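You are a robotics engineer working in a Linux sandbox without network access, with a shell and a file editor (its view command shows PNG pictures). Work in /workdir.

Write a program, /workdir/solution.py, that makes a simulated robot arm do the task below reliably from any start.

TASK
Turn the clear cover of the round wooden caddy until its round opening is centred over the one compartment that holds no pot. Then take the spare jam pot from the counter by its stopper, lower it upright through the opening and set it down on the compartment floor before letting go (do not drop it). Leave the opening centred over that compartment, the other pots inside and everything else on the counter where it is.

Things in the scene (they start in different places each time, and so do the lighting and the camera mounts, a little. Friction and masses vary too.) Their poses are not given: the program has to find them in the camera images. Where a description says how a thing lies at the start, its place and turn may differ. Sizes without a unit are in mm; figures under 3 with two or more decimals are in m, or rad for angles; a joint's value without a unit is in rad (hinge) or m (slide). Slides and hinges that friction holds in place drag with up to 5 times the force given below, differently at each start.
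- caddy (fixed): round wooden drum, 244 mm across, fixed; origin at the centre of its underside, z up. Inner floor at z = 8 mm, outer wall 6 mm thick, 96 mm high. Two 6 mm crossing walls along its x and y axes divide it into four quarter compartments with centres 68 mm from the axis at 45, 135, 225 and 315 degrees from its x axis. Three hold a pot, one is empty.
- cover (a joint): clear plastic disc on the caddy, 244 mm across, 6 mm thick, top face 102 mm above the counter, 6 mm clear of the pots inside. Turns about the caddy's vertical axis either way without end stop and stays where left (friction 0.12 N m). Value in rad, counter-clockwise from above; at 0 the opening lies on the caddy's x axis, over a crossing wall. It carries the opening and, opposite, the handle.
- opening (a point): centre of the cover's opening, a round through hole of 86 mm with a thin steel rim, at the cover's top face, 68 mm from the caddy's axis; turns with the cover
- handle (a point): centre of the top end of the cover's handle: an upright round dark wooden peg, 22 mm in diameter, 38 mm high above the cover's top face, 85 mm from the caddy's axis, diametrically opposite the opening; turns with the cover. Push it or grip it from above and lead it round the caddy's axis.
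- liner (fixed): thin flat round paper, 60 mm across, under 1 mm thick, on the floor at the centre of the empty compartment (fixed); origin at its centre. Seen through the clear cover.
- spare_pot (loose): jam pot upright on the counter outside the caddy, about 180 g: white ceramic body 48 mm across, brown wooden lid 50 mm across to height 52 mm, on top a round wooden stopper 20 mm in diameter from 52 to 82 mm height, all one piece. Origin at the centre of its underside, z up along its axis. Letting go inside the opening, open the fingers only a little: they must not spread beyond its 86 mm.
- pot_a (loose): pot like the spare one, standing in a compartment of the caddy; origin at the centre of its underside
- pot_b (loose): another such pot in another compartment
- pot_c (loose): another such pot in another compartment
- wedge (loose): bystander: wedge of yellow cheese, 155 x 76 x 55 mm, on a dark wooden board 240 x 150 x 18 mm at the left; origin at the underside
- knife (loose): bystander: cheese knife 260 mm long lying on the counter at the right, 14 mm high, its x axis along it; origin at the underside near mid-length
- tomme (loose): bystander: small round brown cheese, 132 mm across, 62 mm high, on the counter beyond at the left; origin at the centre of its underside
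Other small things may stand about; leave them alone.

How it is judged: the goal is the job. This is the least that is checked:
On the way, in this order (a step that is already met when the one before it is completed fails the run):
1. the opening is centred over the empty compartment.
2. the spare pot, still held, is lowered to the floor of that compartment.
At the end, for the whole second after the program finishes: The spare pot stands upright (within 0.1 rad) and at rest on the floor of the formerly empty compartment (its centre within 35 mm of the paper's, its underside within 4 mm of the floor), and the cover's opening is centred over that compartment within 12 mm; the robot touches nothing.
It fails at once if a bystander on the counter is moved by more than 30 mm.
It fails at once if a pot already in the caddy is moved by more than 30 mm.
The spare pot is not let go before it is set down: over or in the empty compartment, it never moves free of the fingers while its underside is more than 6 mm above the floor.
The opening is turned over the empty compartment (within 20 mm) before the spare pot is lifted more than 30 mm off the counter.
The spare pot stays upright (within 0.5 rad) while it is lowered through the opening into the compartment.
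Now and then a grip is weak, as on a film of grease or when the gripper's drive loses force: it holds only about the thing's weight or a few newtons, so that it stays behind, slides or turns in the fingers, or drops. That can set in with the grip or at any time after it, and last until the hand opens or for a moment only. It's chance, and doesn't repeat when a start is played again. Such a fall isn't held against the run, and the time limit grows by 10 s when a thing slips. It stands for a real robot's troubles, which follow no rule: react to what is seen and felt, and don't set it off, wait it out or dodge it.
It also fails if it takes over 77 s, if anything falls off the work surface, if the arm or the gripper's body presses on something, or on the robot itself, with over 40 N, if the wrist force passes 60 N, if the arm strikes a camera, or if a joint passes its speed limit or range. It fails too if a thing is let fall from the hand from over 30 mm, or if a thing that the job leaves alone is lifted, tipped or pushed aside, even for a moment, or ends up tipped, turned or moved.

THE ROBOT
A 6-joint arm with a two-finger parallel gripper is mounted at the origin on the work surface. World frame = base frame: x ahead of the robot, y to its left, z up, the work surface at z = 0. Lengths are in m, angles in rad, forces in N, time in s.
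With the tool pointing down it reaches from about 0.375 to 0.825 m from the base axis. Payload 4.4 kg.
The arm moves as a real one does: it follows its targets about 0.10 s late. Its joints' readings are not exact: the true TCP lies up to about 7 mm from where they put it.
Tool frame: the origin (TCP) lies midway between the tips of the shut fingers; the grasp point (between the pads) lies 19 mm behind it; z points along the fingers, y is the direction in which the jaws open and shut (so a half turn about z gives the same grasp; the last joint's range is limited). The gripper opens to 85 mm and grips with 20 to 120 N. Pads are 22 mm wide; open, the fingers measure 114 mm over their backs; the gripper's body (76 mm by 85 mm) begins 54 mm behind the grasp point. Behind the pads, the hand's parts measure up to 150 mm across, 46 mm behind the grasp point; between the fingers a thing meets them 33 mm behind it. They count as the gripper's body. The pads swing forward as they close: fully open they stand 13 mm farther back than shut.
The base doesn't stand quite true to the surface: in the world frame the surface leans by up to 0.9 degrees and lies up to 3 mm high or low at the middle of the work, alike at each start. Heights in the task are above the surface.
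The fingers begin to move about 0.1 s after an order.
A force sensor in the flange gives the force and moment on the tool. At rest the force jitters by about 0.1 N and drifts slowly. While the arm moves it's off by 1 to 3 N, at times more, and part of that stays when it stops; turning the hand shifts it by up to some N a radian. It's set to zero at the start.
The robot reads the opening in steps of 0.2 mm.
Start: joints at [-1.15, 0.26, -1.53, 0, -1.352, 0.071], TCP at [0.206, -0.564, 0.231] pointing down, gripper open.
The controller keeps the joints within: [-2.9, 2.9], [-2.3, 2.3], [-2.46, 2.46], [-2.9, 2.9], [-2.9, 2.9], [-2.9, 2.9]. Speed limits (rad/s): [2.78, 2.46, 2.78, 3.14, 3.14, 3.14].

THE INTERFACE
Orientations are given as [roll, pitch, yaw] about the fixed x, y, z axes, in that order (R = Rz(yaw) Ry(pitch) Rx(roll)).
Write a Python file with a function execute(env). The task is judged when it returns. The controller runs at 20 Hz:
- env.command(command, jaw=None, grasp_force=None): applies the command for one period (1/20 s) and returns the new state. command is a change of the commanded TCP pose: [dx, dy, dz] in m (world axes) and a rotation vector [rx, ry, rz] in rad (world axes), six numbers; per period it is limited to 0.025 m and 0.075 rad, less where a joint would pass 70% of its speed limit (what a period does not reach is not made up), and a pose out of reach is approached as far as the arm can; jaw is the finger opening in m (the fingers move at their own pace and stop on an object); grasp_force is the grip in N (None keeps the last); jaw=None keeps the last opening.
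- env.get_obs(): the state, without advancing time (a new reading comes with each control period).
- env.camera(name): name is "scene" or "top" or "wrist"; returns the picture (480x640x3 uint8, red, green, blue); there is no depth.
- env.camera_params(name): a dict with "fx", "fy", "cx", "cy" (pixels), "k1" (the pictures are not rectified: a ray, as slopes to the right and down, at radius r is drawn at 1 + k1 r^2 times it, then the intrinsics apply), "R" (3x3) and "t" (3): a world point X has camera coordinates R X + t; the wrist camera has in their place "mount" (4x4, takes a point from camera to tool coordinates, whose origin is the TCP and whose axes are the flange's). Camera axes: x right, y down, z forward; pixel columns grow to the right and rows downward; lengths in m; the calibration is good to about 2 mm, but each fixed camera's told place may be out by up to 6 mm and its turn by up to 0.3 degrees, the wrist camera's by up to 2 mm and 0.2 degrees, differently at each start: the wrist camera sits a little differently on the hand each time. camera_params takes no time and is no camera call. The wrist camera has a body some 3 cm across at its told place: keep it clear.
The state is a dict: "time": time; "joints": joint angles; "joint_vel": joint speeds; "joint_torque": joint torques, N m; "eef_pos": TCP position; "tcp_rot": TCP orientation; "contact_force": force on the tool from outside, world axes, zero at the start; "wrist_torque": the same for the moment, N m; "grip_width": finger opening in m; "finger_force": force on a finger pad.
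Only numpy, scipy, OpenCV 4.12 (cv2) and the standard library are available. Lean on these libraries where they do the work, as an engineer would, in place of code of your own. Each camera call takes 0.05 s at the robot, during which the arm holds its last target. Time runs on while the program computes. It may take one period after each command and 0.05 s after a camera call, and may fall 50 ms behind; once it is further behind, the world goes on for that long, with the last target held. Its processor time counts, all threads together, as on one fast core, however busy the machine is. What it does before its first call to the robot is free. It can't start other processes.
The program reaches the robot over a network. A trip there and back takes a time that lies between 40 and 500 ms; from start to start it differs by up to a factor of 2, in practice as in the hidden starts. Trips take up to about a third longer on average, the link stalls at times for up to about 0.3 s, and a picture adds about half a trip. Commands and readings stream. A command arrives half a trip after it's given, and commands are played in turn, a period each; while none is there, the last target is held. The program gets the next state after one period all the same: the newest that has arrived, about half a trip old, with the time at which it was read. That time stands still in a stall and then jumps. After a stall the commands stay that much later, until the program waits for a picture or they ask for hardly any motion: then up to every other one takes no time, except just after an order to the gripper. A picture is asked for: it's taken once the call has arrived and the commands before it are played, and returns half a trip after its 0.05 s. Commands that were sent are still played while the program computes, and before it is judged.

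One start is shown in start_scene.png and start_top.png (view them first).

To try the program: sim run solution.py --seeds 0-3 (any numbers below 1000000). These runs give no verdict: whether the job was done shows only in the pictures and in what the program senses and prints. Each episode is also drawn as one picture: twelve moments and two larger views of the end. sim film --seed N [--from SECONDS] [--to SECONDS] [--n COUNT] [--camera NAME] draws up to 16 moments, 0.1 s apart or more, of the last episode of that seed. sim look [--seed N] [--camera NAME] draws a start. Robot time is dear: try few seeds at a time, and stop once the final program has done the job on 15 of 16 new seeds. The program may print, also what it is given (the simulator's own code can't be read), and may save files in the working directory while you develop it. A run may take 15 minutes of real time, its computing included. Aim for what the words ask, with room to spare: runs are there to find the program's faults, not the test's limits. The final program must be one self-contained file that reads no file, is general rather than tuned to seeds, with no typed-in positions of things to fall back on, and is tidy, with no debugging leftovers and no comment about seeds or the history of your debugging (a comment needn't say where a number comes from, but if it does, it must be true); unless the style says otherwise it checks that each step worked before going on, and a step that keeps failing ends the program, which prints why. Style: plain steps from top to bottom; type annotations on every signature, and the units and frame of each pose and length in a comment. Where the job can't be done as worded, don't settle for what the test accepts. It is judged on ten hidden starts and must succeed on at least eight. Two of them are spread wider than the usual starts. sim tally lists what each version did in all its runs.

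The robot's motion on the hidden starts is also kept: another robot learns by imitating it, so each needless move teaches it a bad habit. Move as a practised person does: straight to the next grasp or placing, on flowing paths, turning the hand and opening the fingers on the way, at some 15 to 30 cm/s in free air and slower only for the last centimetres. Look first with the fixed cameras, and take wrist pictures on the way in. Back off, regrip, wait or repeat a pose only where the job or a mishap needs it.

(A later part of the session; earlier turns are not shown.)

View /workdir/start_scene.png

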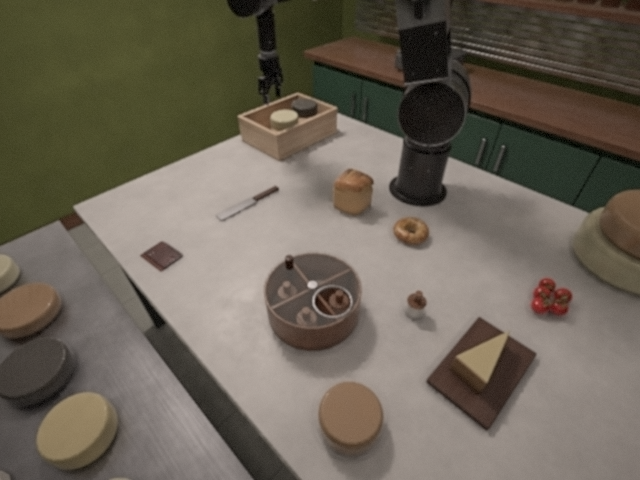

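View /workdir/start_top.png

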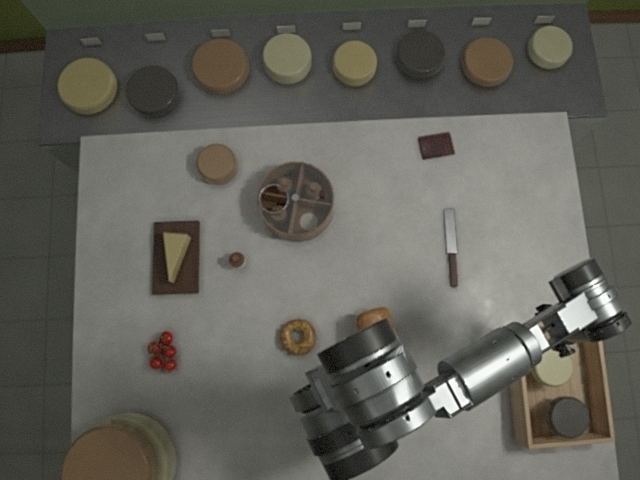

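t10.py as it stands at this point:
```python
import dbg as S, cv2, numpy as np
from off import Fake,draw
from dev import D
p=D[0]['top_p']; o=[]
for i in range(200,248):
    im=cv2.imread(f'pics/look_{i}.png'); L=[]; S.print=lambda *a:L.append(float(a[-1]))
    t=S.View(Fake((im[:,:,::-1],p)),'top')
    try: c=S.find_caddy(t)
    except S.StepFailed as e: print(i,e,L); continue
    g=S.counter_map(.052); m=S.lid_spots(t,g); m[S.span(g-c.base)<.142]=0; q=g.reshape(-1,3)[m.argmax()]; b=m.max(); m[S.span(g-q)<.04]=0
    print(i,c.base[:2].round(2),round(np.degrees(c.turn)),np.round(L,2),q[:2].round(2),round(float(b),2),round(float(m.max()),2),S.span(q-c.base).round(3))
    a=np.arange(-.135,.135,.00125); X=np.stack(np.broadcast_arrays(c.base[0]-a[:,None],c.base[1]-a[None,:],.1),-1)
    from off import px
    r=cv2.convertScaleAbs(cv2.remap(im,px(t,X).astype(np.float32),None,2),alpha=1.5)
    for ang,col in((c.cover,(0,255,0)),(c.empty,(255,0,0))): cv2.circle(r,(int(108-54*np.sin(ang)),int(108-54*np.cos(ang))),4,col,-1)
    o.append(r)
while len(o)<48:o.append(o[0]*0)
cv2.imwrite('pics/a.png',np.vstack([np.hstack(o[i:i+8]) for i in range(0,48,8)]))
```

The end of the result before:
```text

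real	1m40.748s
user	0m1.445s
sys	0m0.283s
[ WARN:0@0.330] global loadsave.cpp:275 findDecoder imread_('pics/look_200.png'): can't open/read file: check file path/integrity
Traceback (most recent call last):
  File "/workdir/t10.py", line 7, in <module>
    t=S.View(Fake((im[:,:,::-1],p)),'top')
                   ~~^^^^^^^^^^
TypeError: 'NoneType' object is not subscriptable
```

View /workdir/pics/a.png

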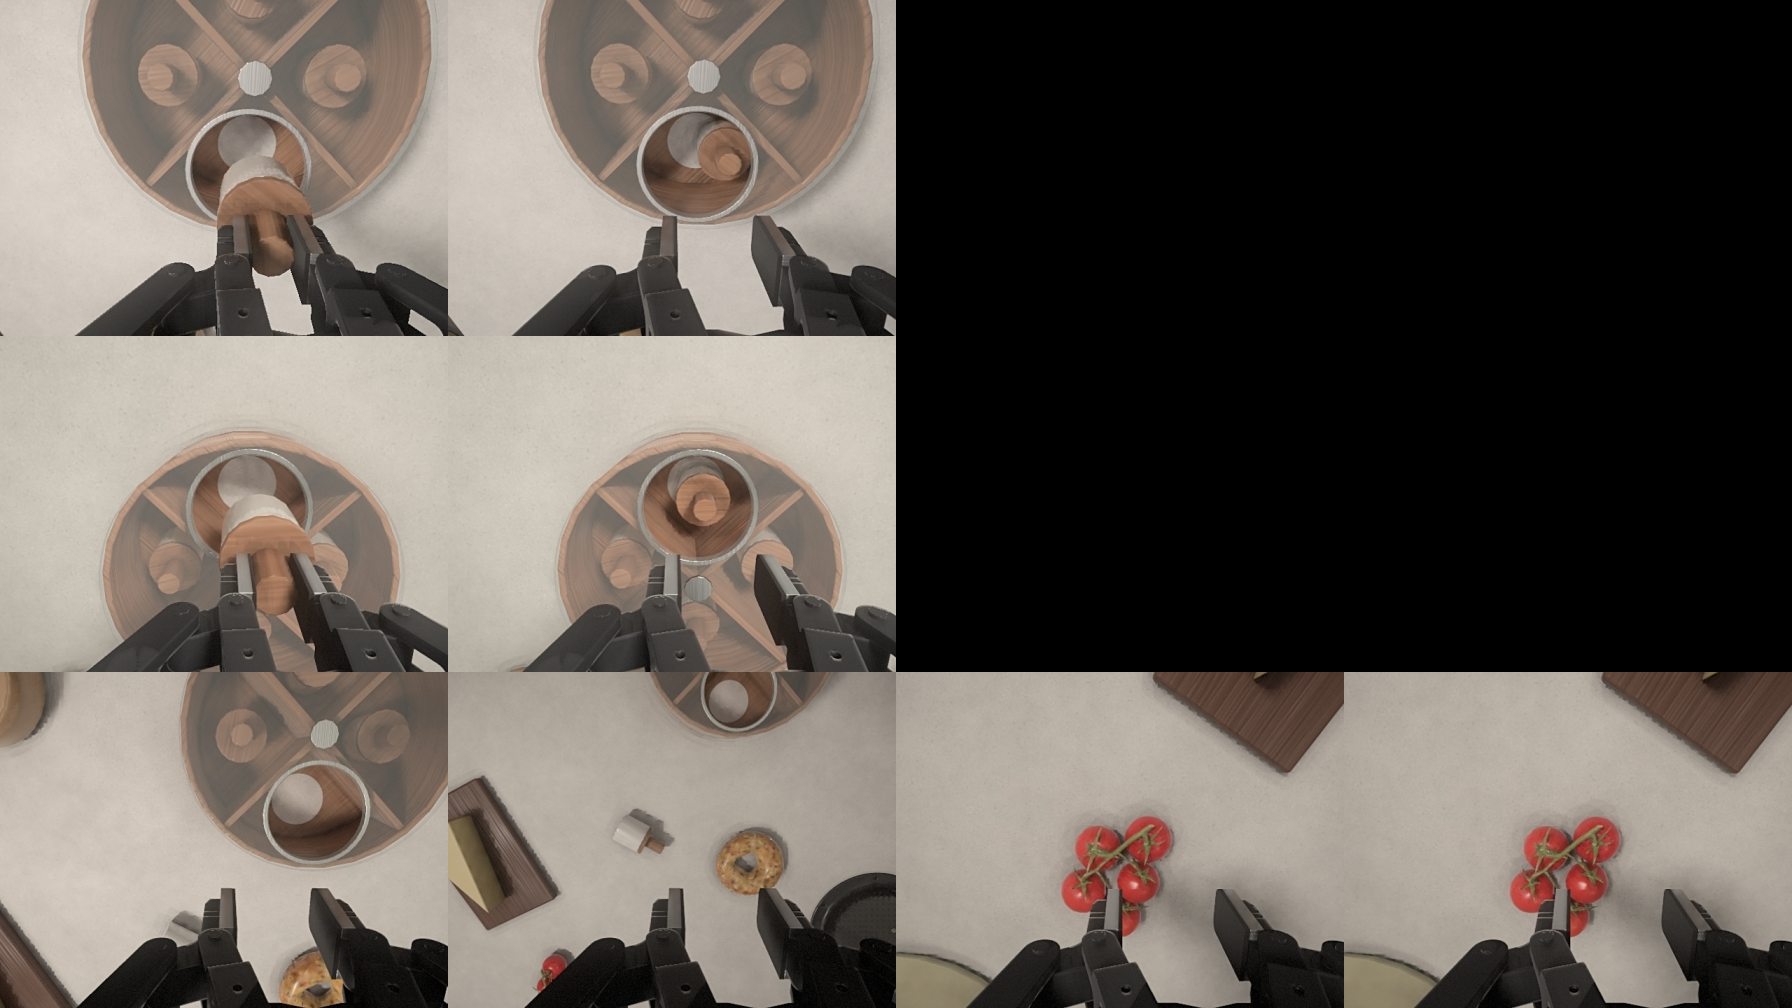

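```bash
cd /workdir; ls -tr pics/look* | head -4; ls pics/look* | wc -l; sed -i "s#^for i in range(200,248):#import glob,os\nfor i,fn in enumerate(sorted(glob.glob('pics/look_*'),key=os.path.getmtime)[-48:],200):#; s#f'pics/look_{i}.png'#fn#" t10.py; python3 t10.py
```

View /workdir/pics/a.png

```text
pics/look_1.png
pics/look_2.png
pics/look_3.png
pics/look_4.png
49
200 [0.57 0.05] -47 [0.69 1.68] [0.53 0.33] 0.94 0.66 0.286
201 [ 0.62 -0.12] -142 [0.66 1.53] [0.44 0.26] 0.95 0.71 0.426
202 [ 0.47 -0.09] -38 [0.57 1.8 ] [0.52 0.14] 0.94 0.63 0.234
203 [ 0.62 -0.2 ] 140 [0.62 1.66] [0.59 0.28] 0.94 0.66 0.482
204 [ 0.62 -0.09] -116 [0.5 1.9] [0.5  0.28] 0.93 0.65 0.385
205 [ 0.61 -0.21] 48 [0.44 1.92] [0.44 0.27] 0.94 0.69 0.509
206 [ 0.47 -0.09] 31 [0.32 1.11] [0.48 0.3 ] 0.95 0.65 0.382
207 [ 0.51 -0.04] 124 [0.53 2.06] [0.58 0.2 ] 0.94 0.69 0.255
208 [0.64 0.06] -60 [0.54 1.56] [0.55 0.35] 0.95 0.72 0.304
209 [ 0.58 -0.  ] -123 [0.31 1.88] [0.55 0.2 ] 0.94 0.68 0.206
210 [ 0.62 -0.04] 61 [0.61 2.16] [0.45 0.23] 0.95 0.69 0.323
211 [0.55 0.02] -129 [0.68 1.6 ] [0.49 0.35] 0.96 0.62 0.338
212 [ 0.62 -0.16] 146 [0.36 1.54] [0.57 0.2 ] 0.95 0.67 0.366
213 [ 0.61 -0.09] -42 [0.33 1.93] [0.58 0.25] 0.94 0.66 0.338
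214 [ 0.56 -0.04] 136 [0.31 1.48] [0.46 0.39] 0.96 0.72 0.446
215 [ 0.59 -0.08] 134 [0.52 1.6 ] [0.46 0.34] 0.93 0.69 0.439
216 [0.65 0.04] -139 [0.55 1.4 ] [0.48 0.27] 0.94 0.65 0.288
217 [ 0.6  -0.06] 50 [0.57 1.78] [0.47 0.15] 0.95 0.72 0.251
218 [ 0.59 -0.17] -33 [0.58 1.77] [0.59 0.17] 0.94 0.67 0.344
219 [ 0.49 -0.21] -35 [0.35 2.13] [0.54 0.29] 0.95 0.65 0.502
220 [ 0.57 -0.22] -38 [0.31 1.92] [0.59 0.16] 0.95 0.7 0.373
221 [ 0.56 -0.14] -38 [0.29 1.63] [0.38 0.24] 0.95 0.68 0.426
222 [ 0.63 -0.1 ] -58 [0.25 1.67] [0.52 0.31] 0.95 0.69 0.425
223 [ 0.52 -0.12] 38 [0.43 1.8 ] [0.43 0.12] 0.94 0.6 0.259
224 [ 0.48 -0.13] 35 [0.36 1.67] [0.57 0.21] 0.94 0.64 0.348
225 [ 0.49 -0.14] -140 [0.52 1.71] [0.38 0.22] 0.94 0.58 0.381
226 [ 0.48 -0.16] 131 [0.32 1.85] [0.59 0.18] 0.94 0.62 0.36
227 [0.63 0.01] -56 [0.37 1.92] [0.53 0.16] 0.93 0.69 0.175
228 [ 0.62 -0.19] -144 [0.47 2.  ] [0.64 0.15] 0.94 0.7 0.342
229 [0.63 0.05] -49 [0.51 1.27] [0.38 0.18] 0.94 0.73 0.287
230 [ 0.53 -0.13] 139 [0.5  1.71] [0.49 0.14] 0.94 0.62 0.272
231 [0.52 0.06] 43 [0.39 1.97] [0.49 0.29] 0.95 0.58 0.235
232 [ 0.51 -0.13] -130 [0.6  1.73] [0.57 0.28] 0.94 0.63 0.413
233 [ 0.58 -0.17] -123 [0.67 1.45] [0.37 0.35] 0.9 0.64 0.556
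234 [ 0.53 -0.09] 135 [0.6  1.68] [0.48 0.23] 0.95 0.67 0.324
235 [ 0.43 -0.12] 34 [0.38 1.49] [0.37 0.19] 0.94 0.68 0.316
236 [ 0.52 -0.07] -42 [0.57 2.04] [0.6  0.35] 0.93 0.61 0.423
237 [ 0.68 -0.13] -56 [0.47 2.14] [0.45 0.17] 0.95 0.72 0.38
238 [ 0.69 -0.02] 33 [0.64 1.69] [0.54 0.2 ] 0.94 0.67 0.263
239 [ 0.49 -0.23] 31 [0.62 2.17] [0.63 0.24] 0.94 0.61 0.491
240 [ 0.62 -0.06] 134 [0.54 1.71] [0.55 0.17] 0.95 0.68 0.246
241 [ 0.6  -0.09] 54 [0.62 1.8 ] [0.55 0.25] 0.94 0.66 0.343
242 [0.55 0.02] 128 [0.64 1.94] [0.62 0.36] 0.93 0.7 0.341
243 [ 0.6  -0.05] -36 [0.55 2.06] [0.59 0.34] 0.95 0.75 0.392
244 [ 0.56 -0.19] -36 [0.49 1.74] [0.46 0.09] 0.95 0.63 0.297
245 [ 0.49 -0.07] -134 [0.37 1.69] [0.45 0.31] 0.94 0.67 0.385
246 [ 0.47 -0.17] 126 [0.51 2.03] [0.56 0.24] 0.95 0.63 0.42
247 [0.6  0.07] -42 [0.52 1.4 ] [0.51 0.3 ] 0.94 0.7 0.254
```

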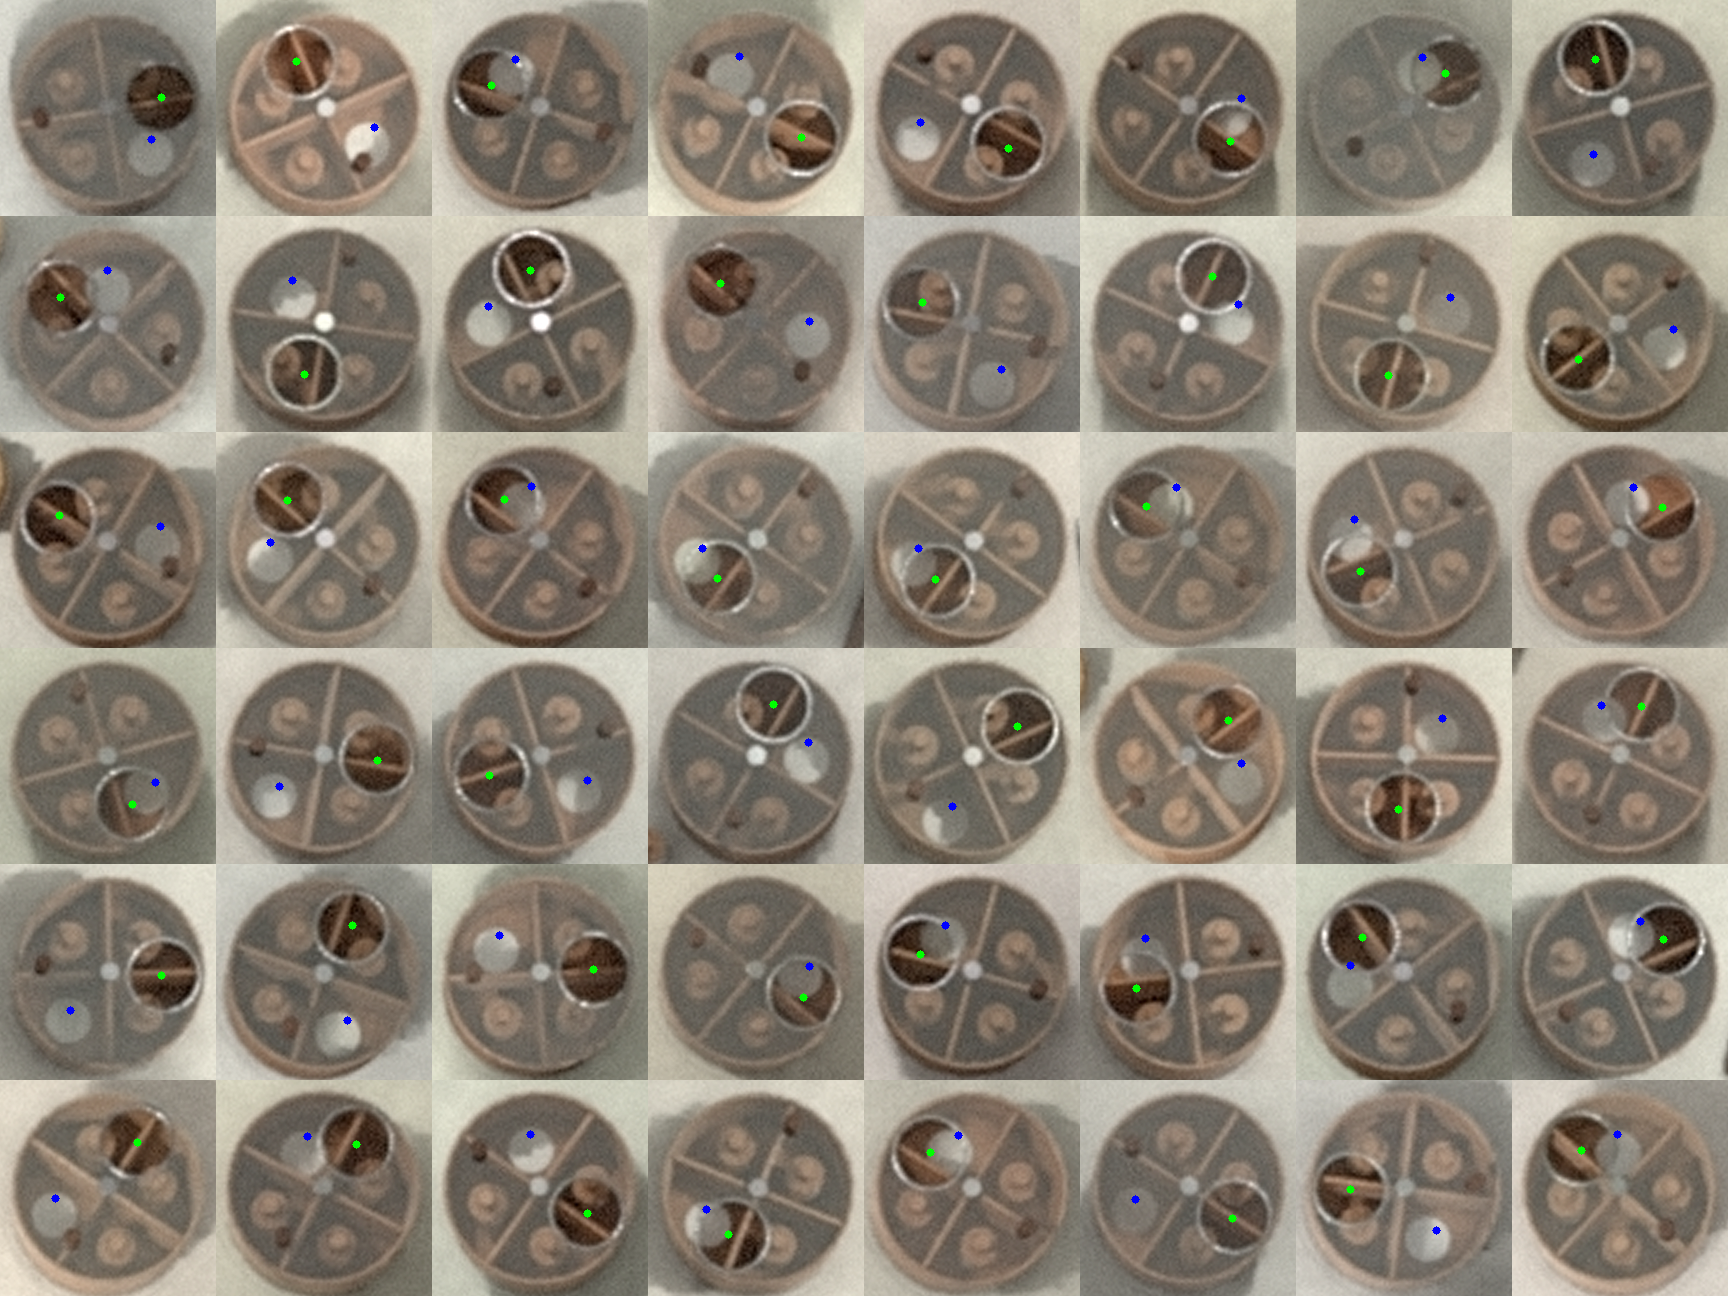

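```bash
cd /workdir; mv data/run_* old/; cat dbg.py tail.py > run.py; sim run run.py --seeds 222,227,235,238 | grep -v drawn
```

```text
seed 222: ran (20.42 s, 0.12 s of it while the program computed)
  peaks (forces smoothed over 0.04 s; joint_speed as a share of its limit): {'wrist_N': 10.43, 'joint_speed': 0.39}
  printed:
    DBG cover [ 0.632 -0.081  0.   ] 129.5 0.26
    DBG empty 70.5 1.71
    DBG pot [0.506 0.324 0.052] 1.41
    DBG cover [ 0.6295 -0.0763 -0.0048] 128.5 0.66
    DBG empty 69.5 1.78
    DBG cover [ 0.6311 -0.0744 -0.006 ] 66.0 0.37
    DBG arrived 3.5
    DBG wrist pot [ 0.5025  0.3293 -0.0021] 0.94
    DBG cover [ 0.6285 -0.0742 -0.005 ] 67.5 0.45
    DBG sag -0.0005 0.57
    DBG touch 0.0015 17.2333
    DBG cover [ 0.6277 -0.0741 -0.005 ] 67.0 0.61
    DBG empty 69.5 1.19
    DBG seated [-0.0005 -0.0025  0.    ] 0.95
    Done: pot set down, opening 3.0 mm off centre.
    saved data/run_19153885.pkl
seed 227: ran (18.42 s, 0.12 s of it while the program computed)
  peaks (forces smoothed over 0.04 s; joint_speed as a share of its limit): {'wrist_N': 12.84, 'joint_speed': 0.43}
  printed:
    DBG cover [0.606 0.014 0.   ] 342.0 0.36
    DBG empty 285.0 1.88
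    DBG pot [0.502 0.156 0.052] 1.38
    DBG cover [ 0.6076  0.0128 -0.0063] 342.0 0.82
    DBG empty 285.0 2.23
    DBG cover [ 0.6052  0.0129 -0.0057] 286.5 0.44
    DBG arrived -1.5
    DBG wrist pot [ 0.5021  0.1544 -0.0021] 0.94
    DBG cover [ 0.6072  0.015  -0.0073] 288.5 0.46
    DBG sag -0.002 0.75
    DBG touch 0.0025 15.15
    DBG cover [ 0.609   0.015  -0.0049] 288.5 0.55
    DBG empty 285.0 0.96
    DBG seated [-0.001  -0.0015  0.    ] 0.93
    Done: pot set down, opening 4.2 mm off centre.
    saved data/run_19152353.pkl
seed 235: ran (19.93 s, 0.12 s of it while the program computed)
  peaks (forces smoothed over 0.04 s; joint_speed as a share of its limit): {'wrist_N': 21.79, 'joint_speed': 0.38}
  printed:
    DBG cover [ 0.452 -0.11   0.   ] 244.5 0.43
    DBG empty 276.5 1.64
    DBG pot [0.39  0.204 0.052] 1.4
    DBG cover [ 0.4434 -0.1101 -0.0029] 244.0 0.75
    DBG empty 275.0 2.7
    DBG cover [ 0.4421 -0.1097 -0.0026] 274.5 0.38
    DBG arrived 0.5
    DBG wrist pot [ 0.3802  0.1997 -0.001 ] 0.94
    DBG cover [ 0.445  -0.1095 -0.0036] 276.0 0.49
    DBG sag 0.0045 0.54
    DBG touch -0.0007 16.5333
    DBG cover [ 0.445  -0.1093 -0.0039] 276.5 0.55
    DBG empty 275.5 1.33
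    DBG seated [-0.0005 -0.0015  0.    ] 0.89
    Done: pot set down, opening 1.2 mm off centre.
    saved data/run_19154511.pkl
seed 238: ran (19.39 s, 0.12 s of it while the program computed)
  peaks (forces smoothed over 0.04 s; joint_speed as a share of its limit): {'wrist_N': 9.41, 'joint_speed': 0.41}
  printed:
    DBG cover [0.659 0.003 0.   ] 54.5 0.6
    DBG empty 86.0 1.83
    DBG pot [0.502 0.212 0.052] 1.4
    DBG cover [ 0.666   0.0068 -0.0094] 52.5 0.63
    DBG empty 85.5 2.14
    DBG cover [ 0.6661  0.0067 -0.0089] 82.5 0.43
    DBG arrived 3.0
    DBG wrist pot [ 0.5093  0.211  -0.0043] 0.9
    DBG cover [ 0.6656  0.0059 -0.0084] 86.5 0.38
    DBG sag -0.001 0.76
    DBG touch 0.0028 16.1
    DBG cover [ 0.6642  0.0059 -0.0082] 86.0 0.47
    DBG empty 85.0 1.25
    DBG seated [0.0005 0.001  0.    ] 0.96
    Done: pot set down, opening 1.2 mm off centre.
    saved data/run_19152918.pkl
4 run
```

```bash
cd /workdir; grep -c DBG solution.py; sim run solution.py --seeds 1000-1015 | tee final.txt | grep -v -E "drawn|printed"; python3 - <<'E'
import re,cv2,numpy as np
fs=re.findall(r'picture: (\S+)',open('/workdir/final.txt').read())
o=[cv2.resize(cv2.imread(f)[675:],None,fx=.5,fy=.5,interpolation=cv2.INTER_AREA) for f in fs]; o+=[o[0]*0]*2
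cv2.imwrite('/workdir/pics/a.png',np.vstack([np.hstack(o[i:i+3]) for i in range(0,18,3)]))
E
sim tally
```

View /workdir/pics/a.png

```text
0
seed 1000: ran (19.96 s, 0.12 s of it while the program computed)
  peaks (forces smoothed over 0.04 s; joint_speed as a share of its limit): {'wrist_N': 29.3, 'joint_speed': 0.46}
    Done: pot set down, opening 3.0 mm off centre.
seed 1001: ran (20.96 s, 0.06 s of it while the program computed)
  peaks (forces smoothed over 0.04 s; joint_speed as a share of its limit): {'wrist_N': 17.1, 'joint_speed': 0.38}
    Done: pot set down, opening 0.6 mm off centre.
seed 1002: ran (19.05 s, 0.05 s of it while the program computed)
  peaks (forces smoothed over 0.04 s; joint_speed as a share of its limit): {'wrist_N': 18.7, 'joint_speed': 0.47}
    Done: pot set down, opening 6.5 mm off centre.
seed 1003: ran (22.61 s, 0.06 s of it while the program computed)
  peaks (forces smoothed over 0.04 s; joint_speed as a share of its limit): {'wrist_N': 25.71, 'joint_speed': 0.4}
    Done: pot set down, opening 1.2 mm off centre.
seed 1004: ran (19.92 s, 0.11 s of it while the program computed)
  peaks (forces smoothed over 0.04 s; joint_speed as a share of its limit): {'wrist_N': 15.24, 'joint_speed': 0.47}
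    Done: pot set down, opening 0.6 mm off centre.
seed 1005: ran (18.5 s, 0.05 s of it while the program computed)
  peaks (forces smoothed over 0.04 s; joint_speed as a share of its limit): {'wrist_N': 22.48, 'joint_speed': 0.4}
    Done: pot set down, opening 4.2 mm off centre.
seed 1006: ran (21.8 s, 0.06 s of it while the program computed)
  peaks (forces smoothed over 0.04 s; joint_speed as a share of its limit): {'wrist_N': 11.65, 'joint_speed': 0.46}
    Done: pot set down, opening 3.0 mm off centre.
seed 1007: ran (18.89 s, 0.05 s of it while the program computed)
  peaks (forces smoothed over 0.04 s; joint_speed as a share of its limit): {'wrist_N': 13.23, 'joint_speed': 0.35}
    Done: pot set down, opening 0.6 mm off centre.
seed 1008: ran (20.77 s, 0.05 s of it while the program computed)
  peaks (forces smoothed over 0.04 s; joint_speed as a share of its limit): {'wrist_N': 11.37, 'joint_speed': 0.41}
    Done: pot set down, opening 3.0 mm off centre.
seed 1009: ran (19.38 s, 0.06 s of it while the program computed)
  peaks (forces smoothed over 0.04 s; joint_speed as a share of its limit): {'wrist_N': 21.9, 'joint_speed': 0.38}
    Done: pot set down, opening 4.2 mm off centre.
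seed 1010: ran (21.83 s, 0.06 s of it while the program computed)
  peaks (forces smoothed over 0.04 s; joint_speed as a share of its limit): {'wrist_N': 9.64, 'joint_speed': 0.41}
    Done: pot set down, opening 1.8 mm off centre.
seed 1011: ran (20.37 s, 0.06 s of it while the program computed)
  peaks (forces smoothed over 0.04 s; joint_speed as a share of its limit): {'wrist_N': 13.63, 'joint_speed': 0.39}
    Done: pot set down, opening 3.0 mm off centre.
seed 1012: ran (21.55 s, 0.05 s of it while the program computed)
  peaks (forces smoothed over 0.04 s; joint_speed as a share of its limit): {'wrist_N': 11.08, 'joint_speed': 0.38}
    Done: pot set down, opening 0.6 mm off centre.
seed 1013: ran (20.54 s, 0.1 s of it while the program computed)
  peaks (forces smoothed over 0.04 s; joint_speed as a share of its limit): {'wrist_N': 18.39, 'joint_speed': 0.46}
    Done: pot set down, opening 3.6 mm off centre.
seed 1014: ran (23.1 s, 0.05 s of it while the program computed)
  peaks (forces smoothed over 0.04 s; joint_speed as a share of its limit): {'wrist_N': 24.4, 'joint_speed': 0.43}
    Done: pot set down, opening 3.0 mm off centre.
seed 1015: ran (20.73 s, 0.05 s of it while the program computed)
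  peaks (forces smoothed over 0.04 s; joint_speed as a share of its limit): {'wrist_N': 17.7, 'joint_speed': 0.34}
    Done: pot set down, opening 1.2 mm off centre.
16 run
versions 1-1: 12 runs
version 2, ex.py: 8 runs, on seeds 0-7; peak wrist force 1 N, highest fall 0 mm, largest shift of a thing to be left alone 0 mm
version 3, cal.py: 4 runs, on seeds 8-11; peak wrist force 56 N, highest fall 0 mm, largest shift of a thing to be left alone 0 mm
version 4, run.py: 4 runs, on seeds 0-3; peak wrist force 62 N, highest fall 0 mm, largest shift of a thing to be left alone 0 mm
version 5, run.py: 4 runs, on seeds 0-3; peak wrist force 23 N, highest fall 0 mm, largest shift of a thing to be left alone 0 mm
version 6, run.py: 8 runs, on seeds 4-11; peak wrist force 21 N, highest fall 0 mm, largest shift of a thing to be left alone 0 mm
version 7, run.py: 4 runs, on seeds 3,5,7,11; peak wrist force 17 N, highest fall 129 mm, largest shift of a thing to be left alone 0 mm
version 8, run.py: 4 runs, on seeds 3,7,12-13; peak wrist force 61 N, highest fall 129 mm, largest shift of a thing to be left alone 1 mm
version 9, run.py: 3 runs, on seeds 14-16; peak wrist force 75 N, highest fall 91 mm, largest shift of a thing to be left alone 0 mm
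version 10, run.py: 1 runs, on seeds 13; peak wrist force 3 N, highest fall 127 mm, largest shift of a thing to be left alone 0 mm
version 11, run.py: 3 runs, on seeds 15-17; peak wrist force 16 N, highest fall 102 mm, largest shift of a thing to be left alone 0 mm
version 12, run.py: 4 runs, on seeds 222,227,235,238; peak wrist force 22 N, highest fall 0 mm, largest shift of a thing to be left alone 0 mm
version 13, solution.py as it stands: 16 runs, on seeds 1000-1015; peak wrist force 29 N, highest fall 0 mm, largest shift of a thing to be left alone 0 mm
```

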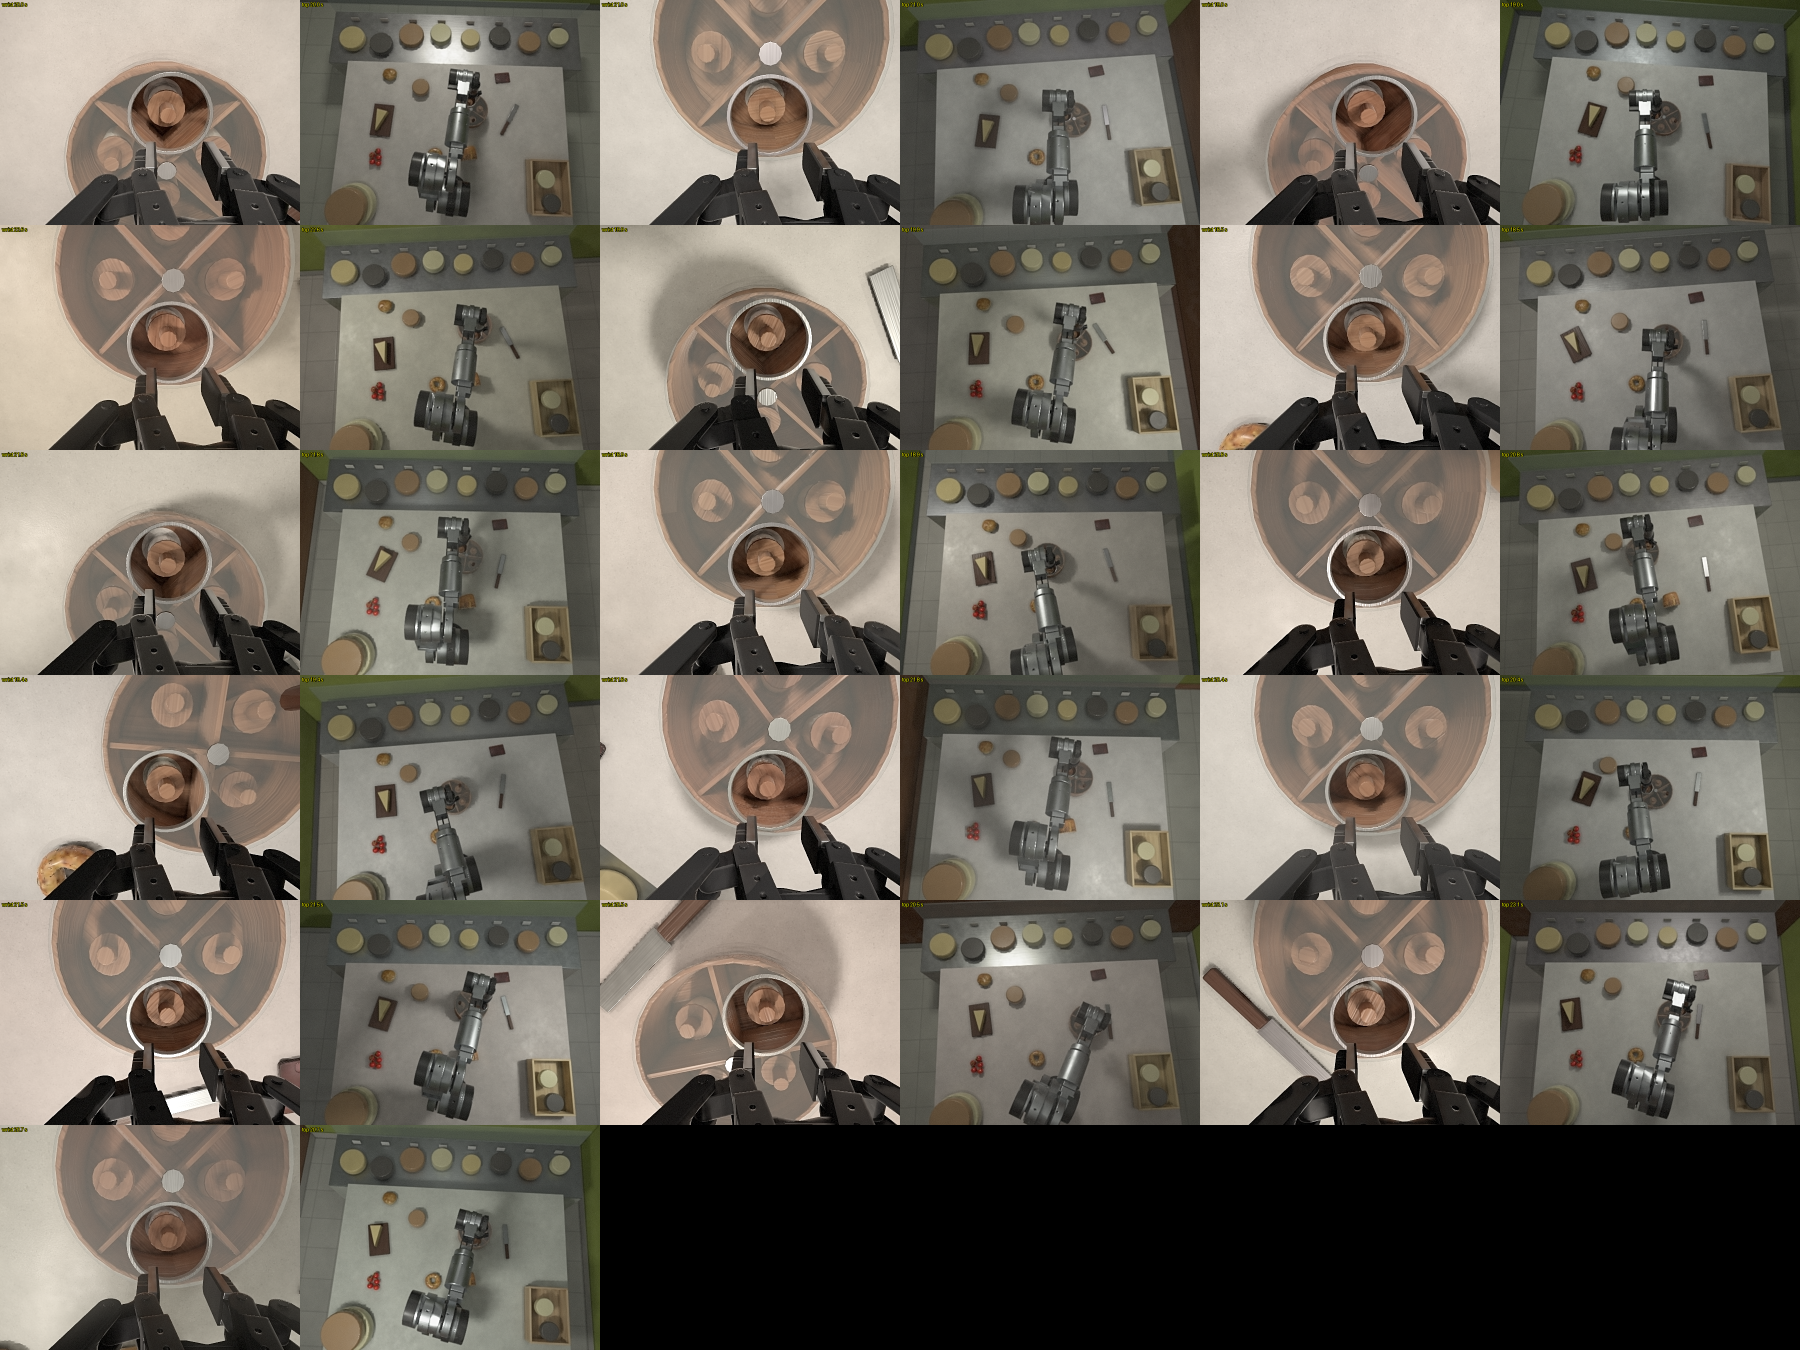

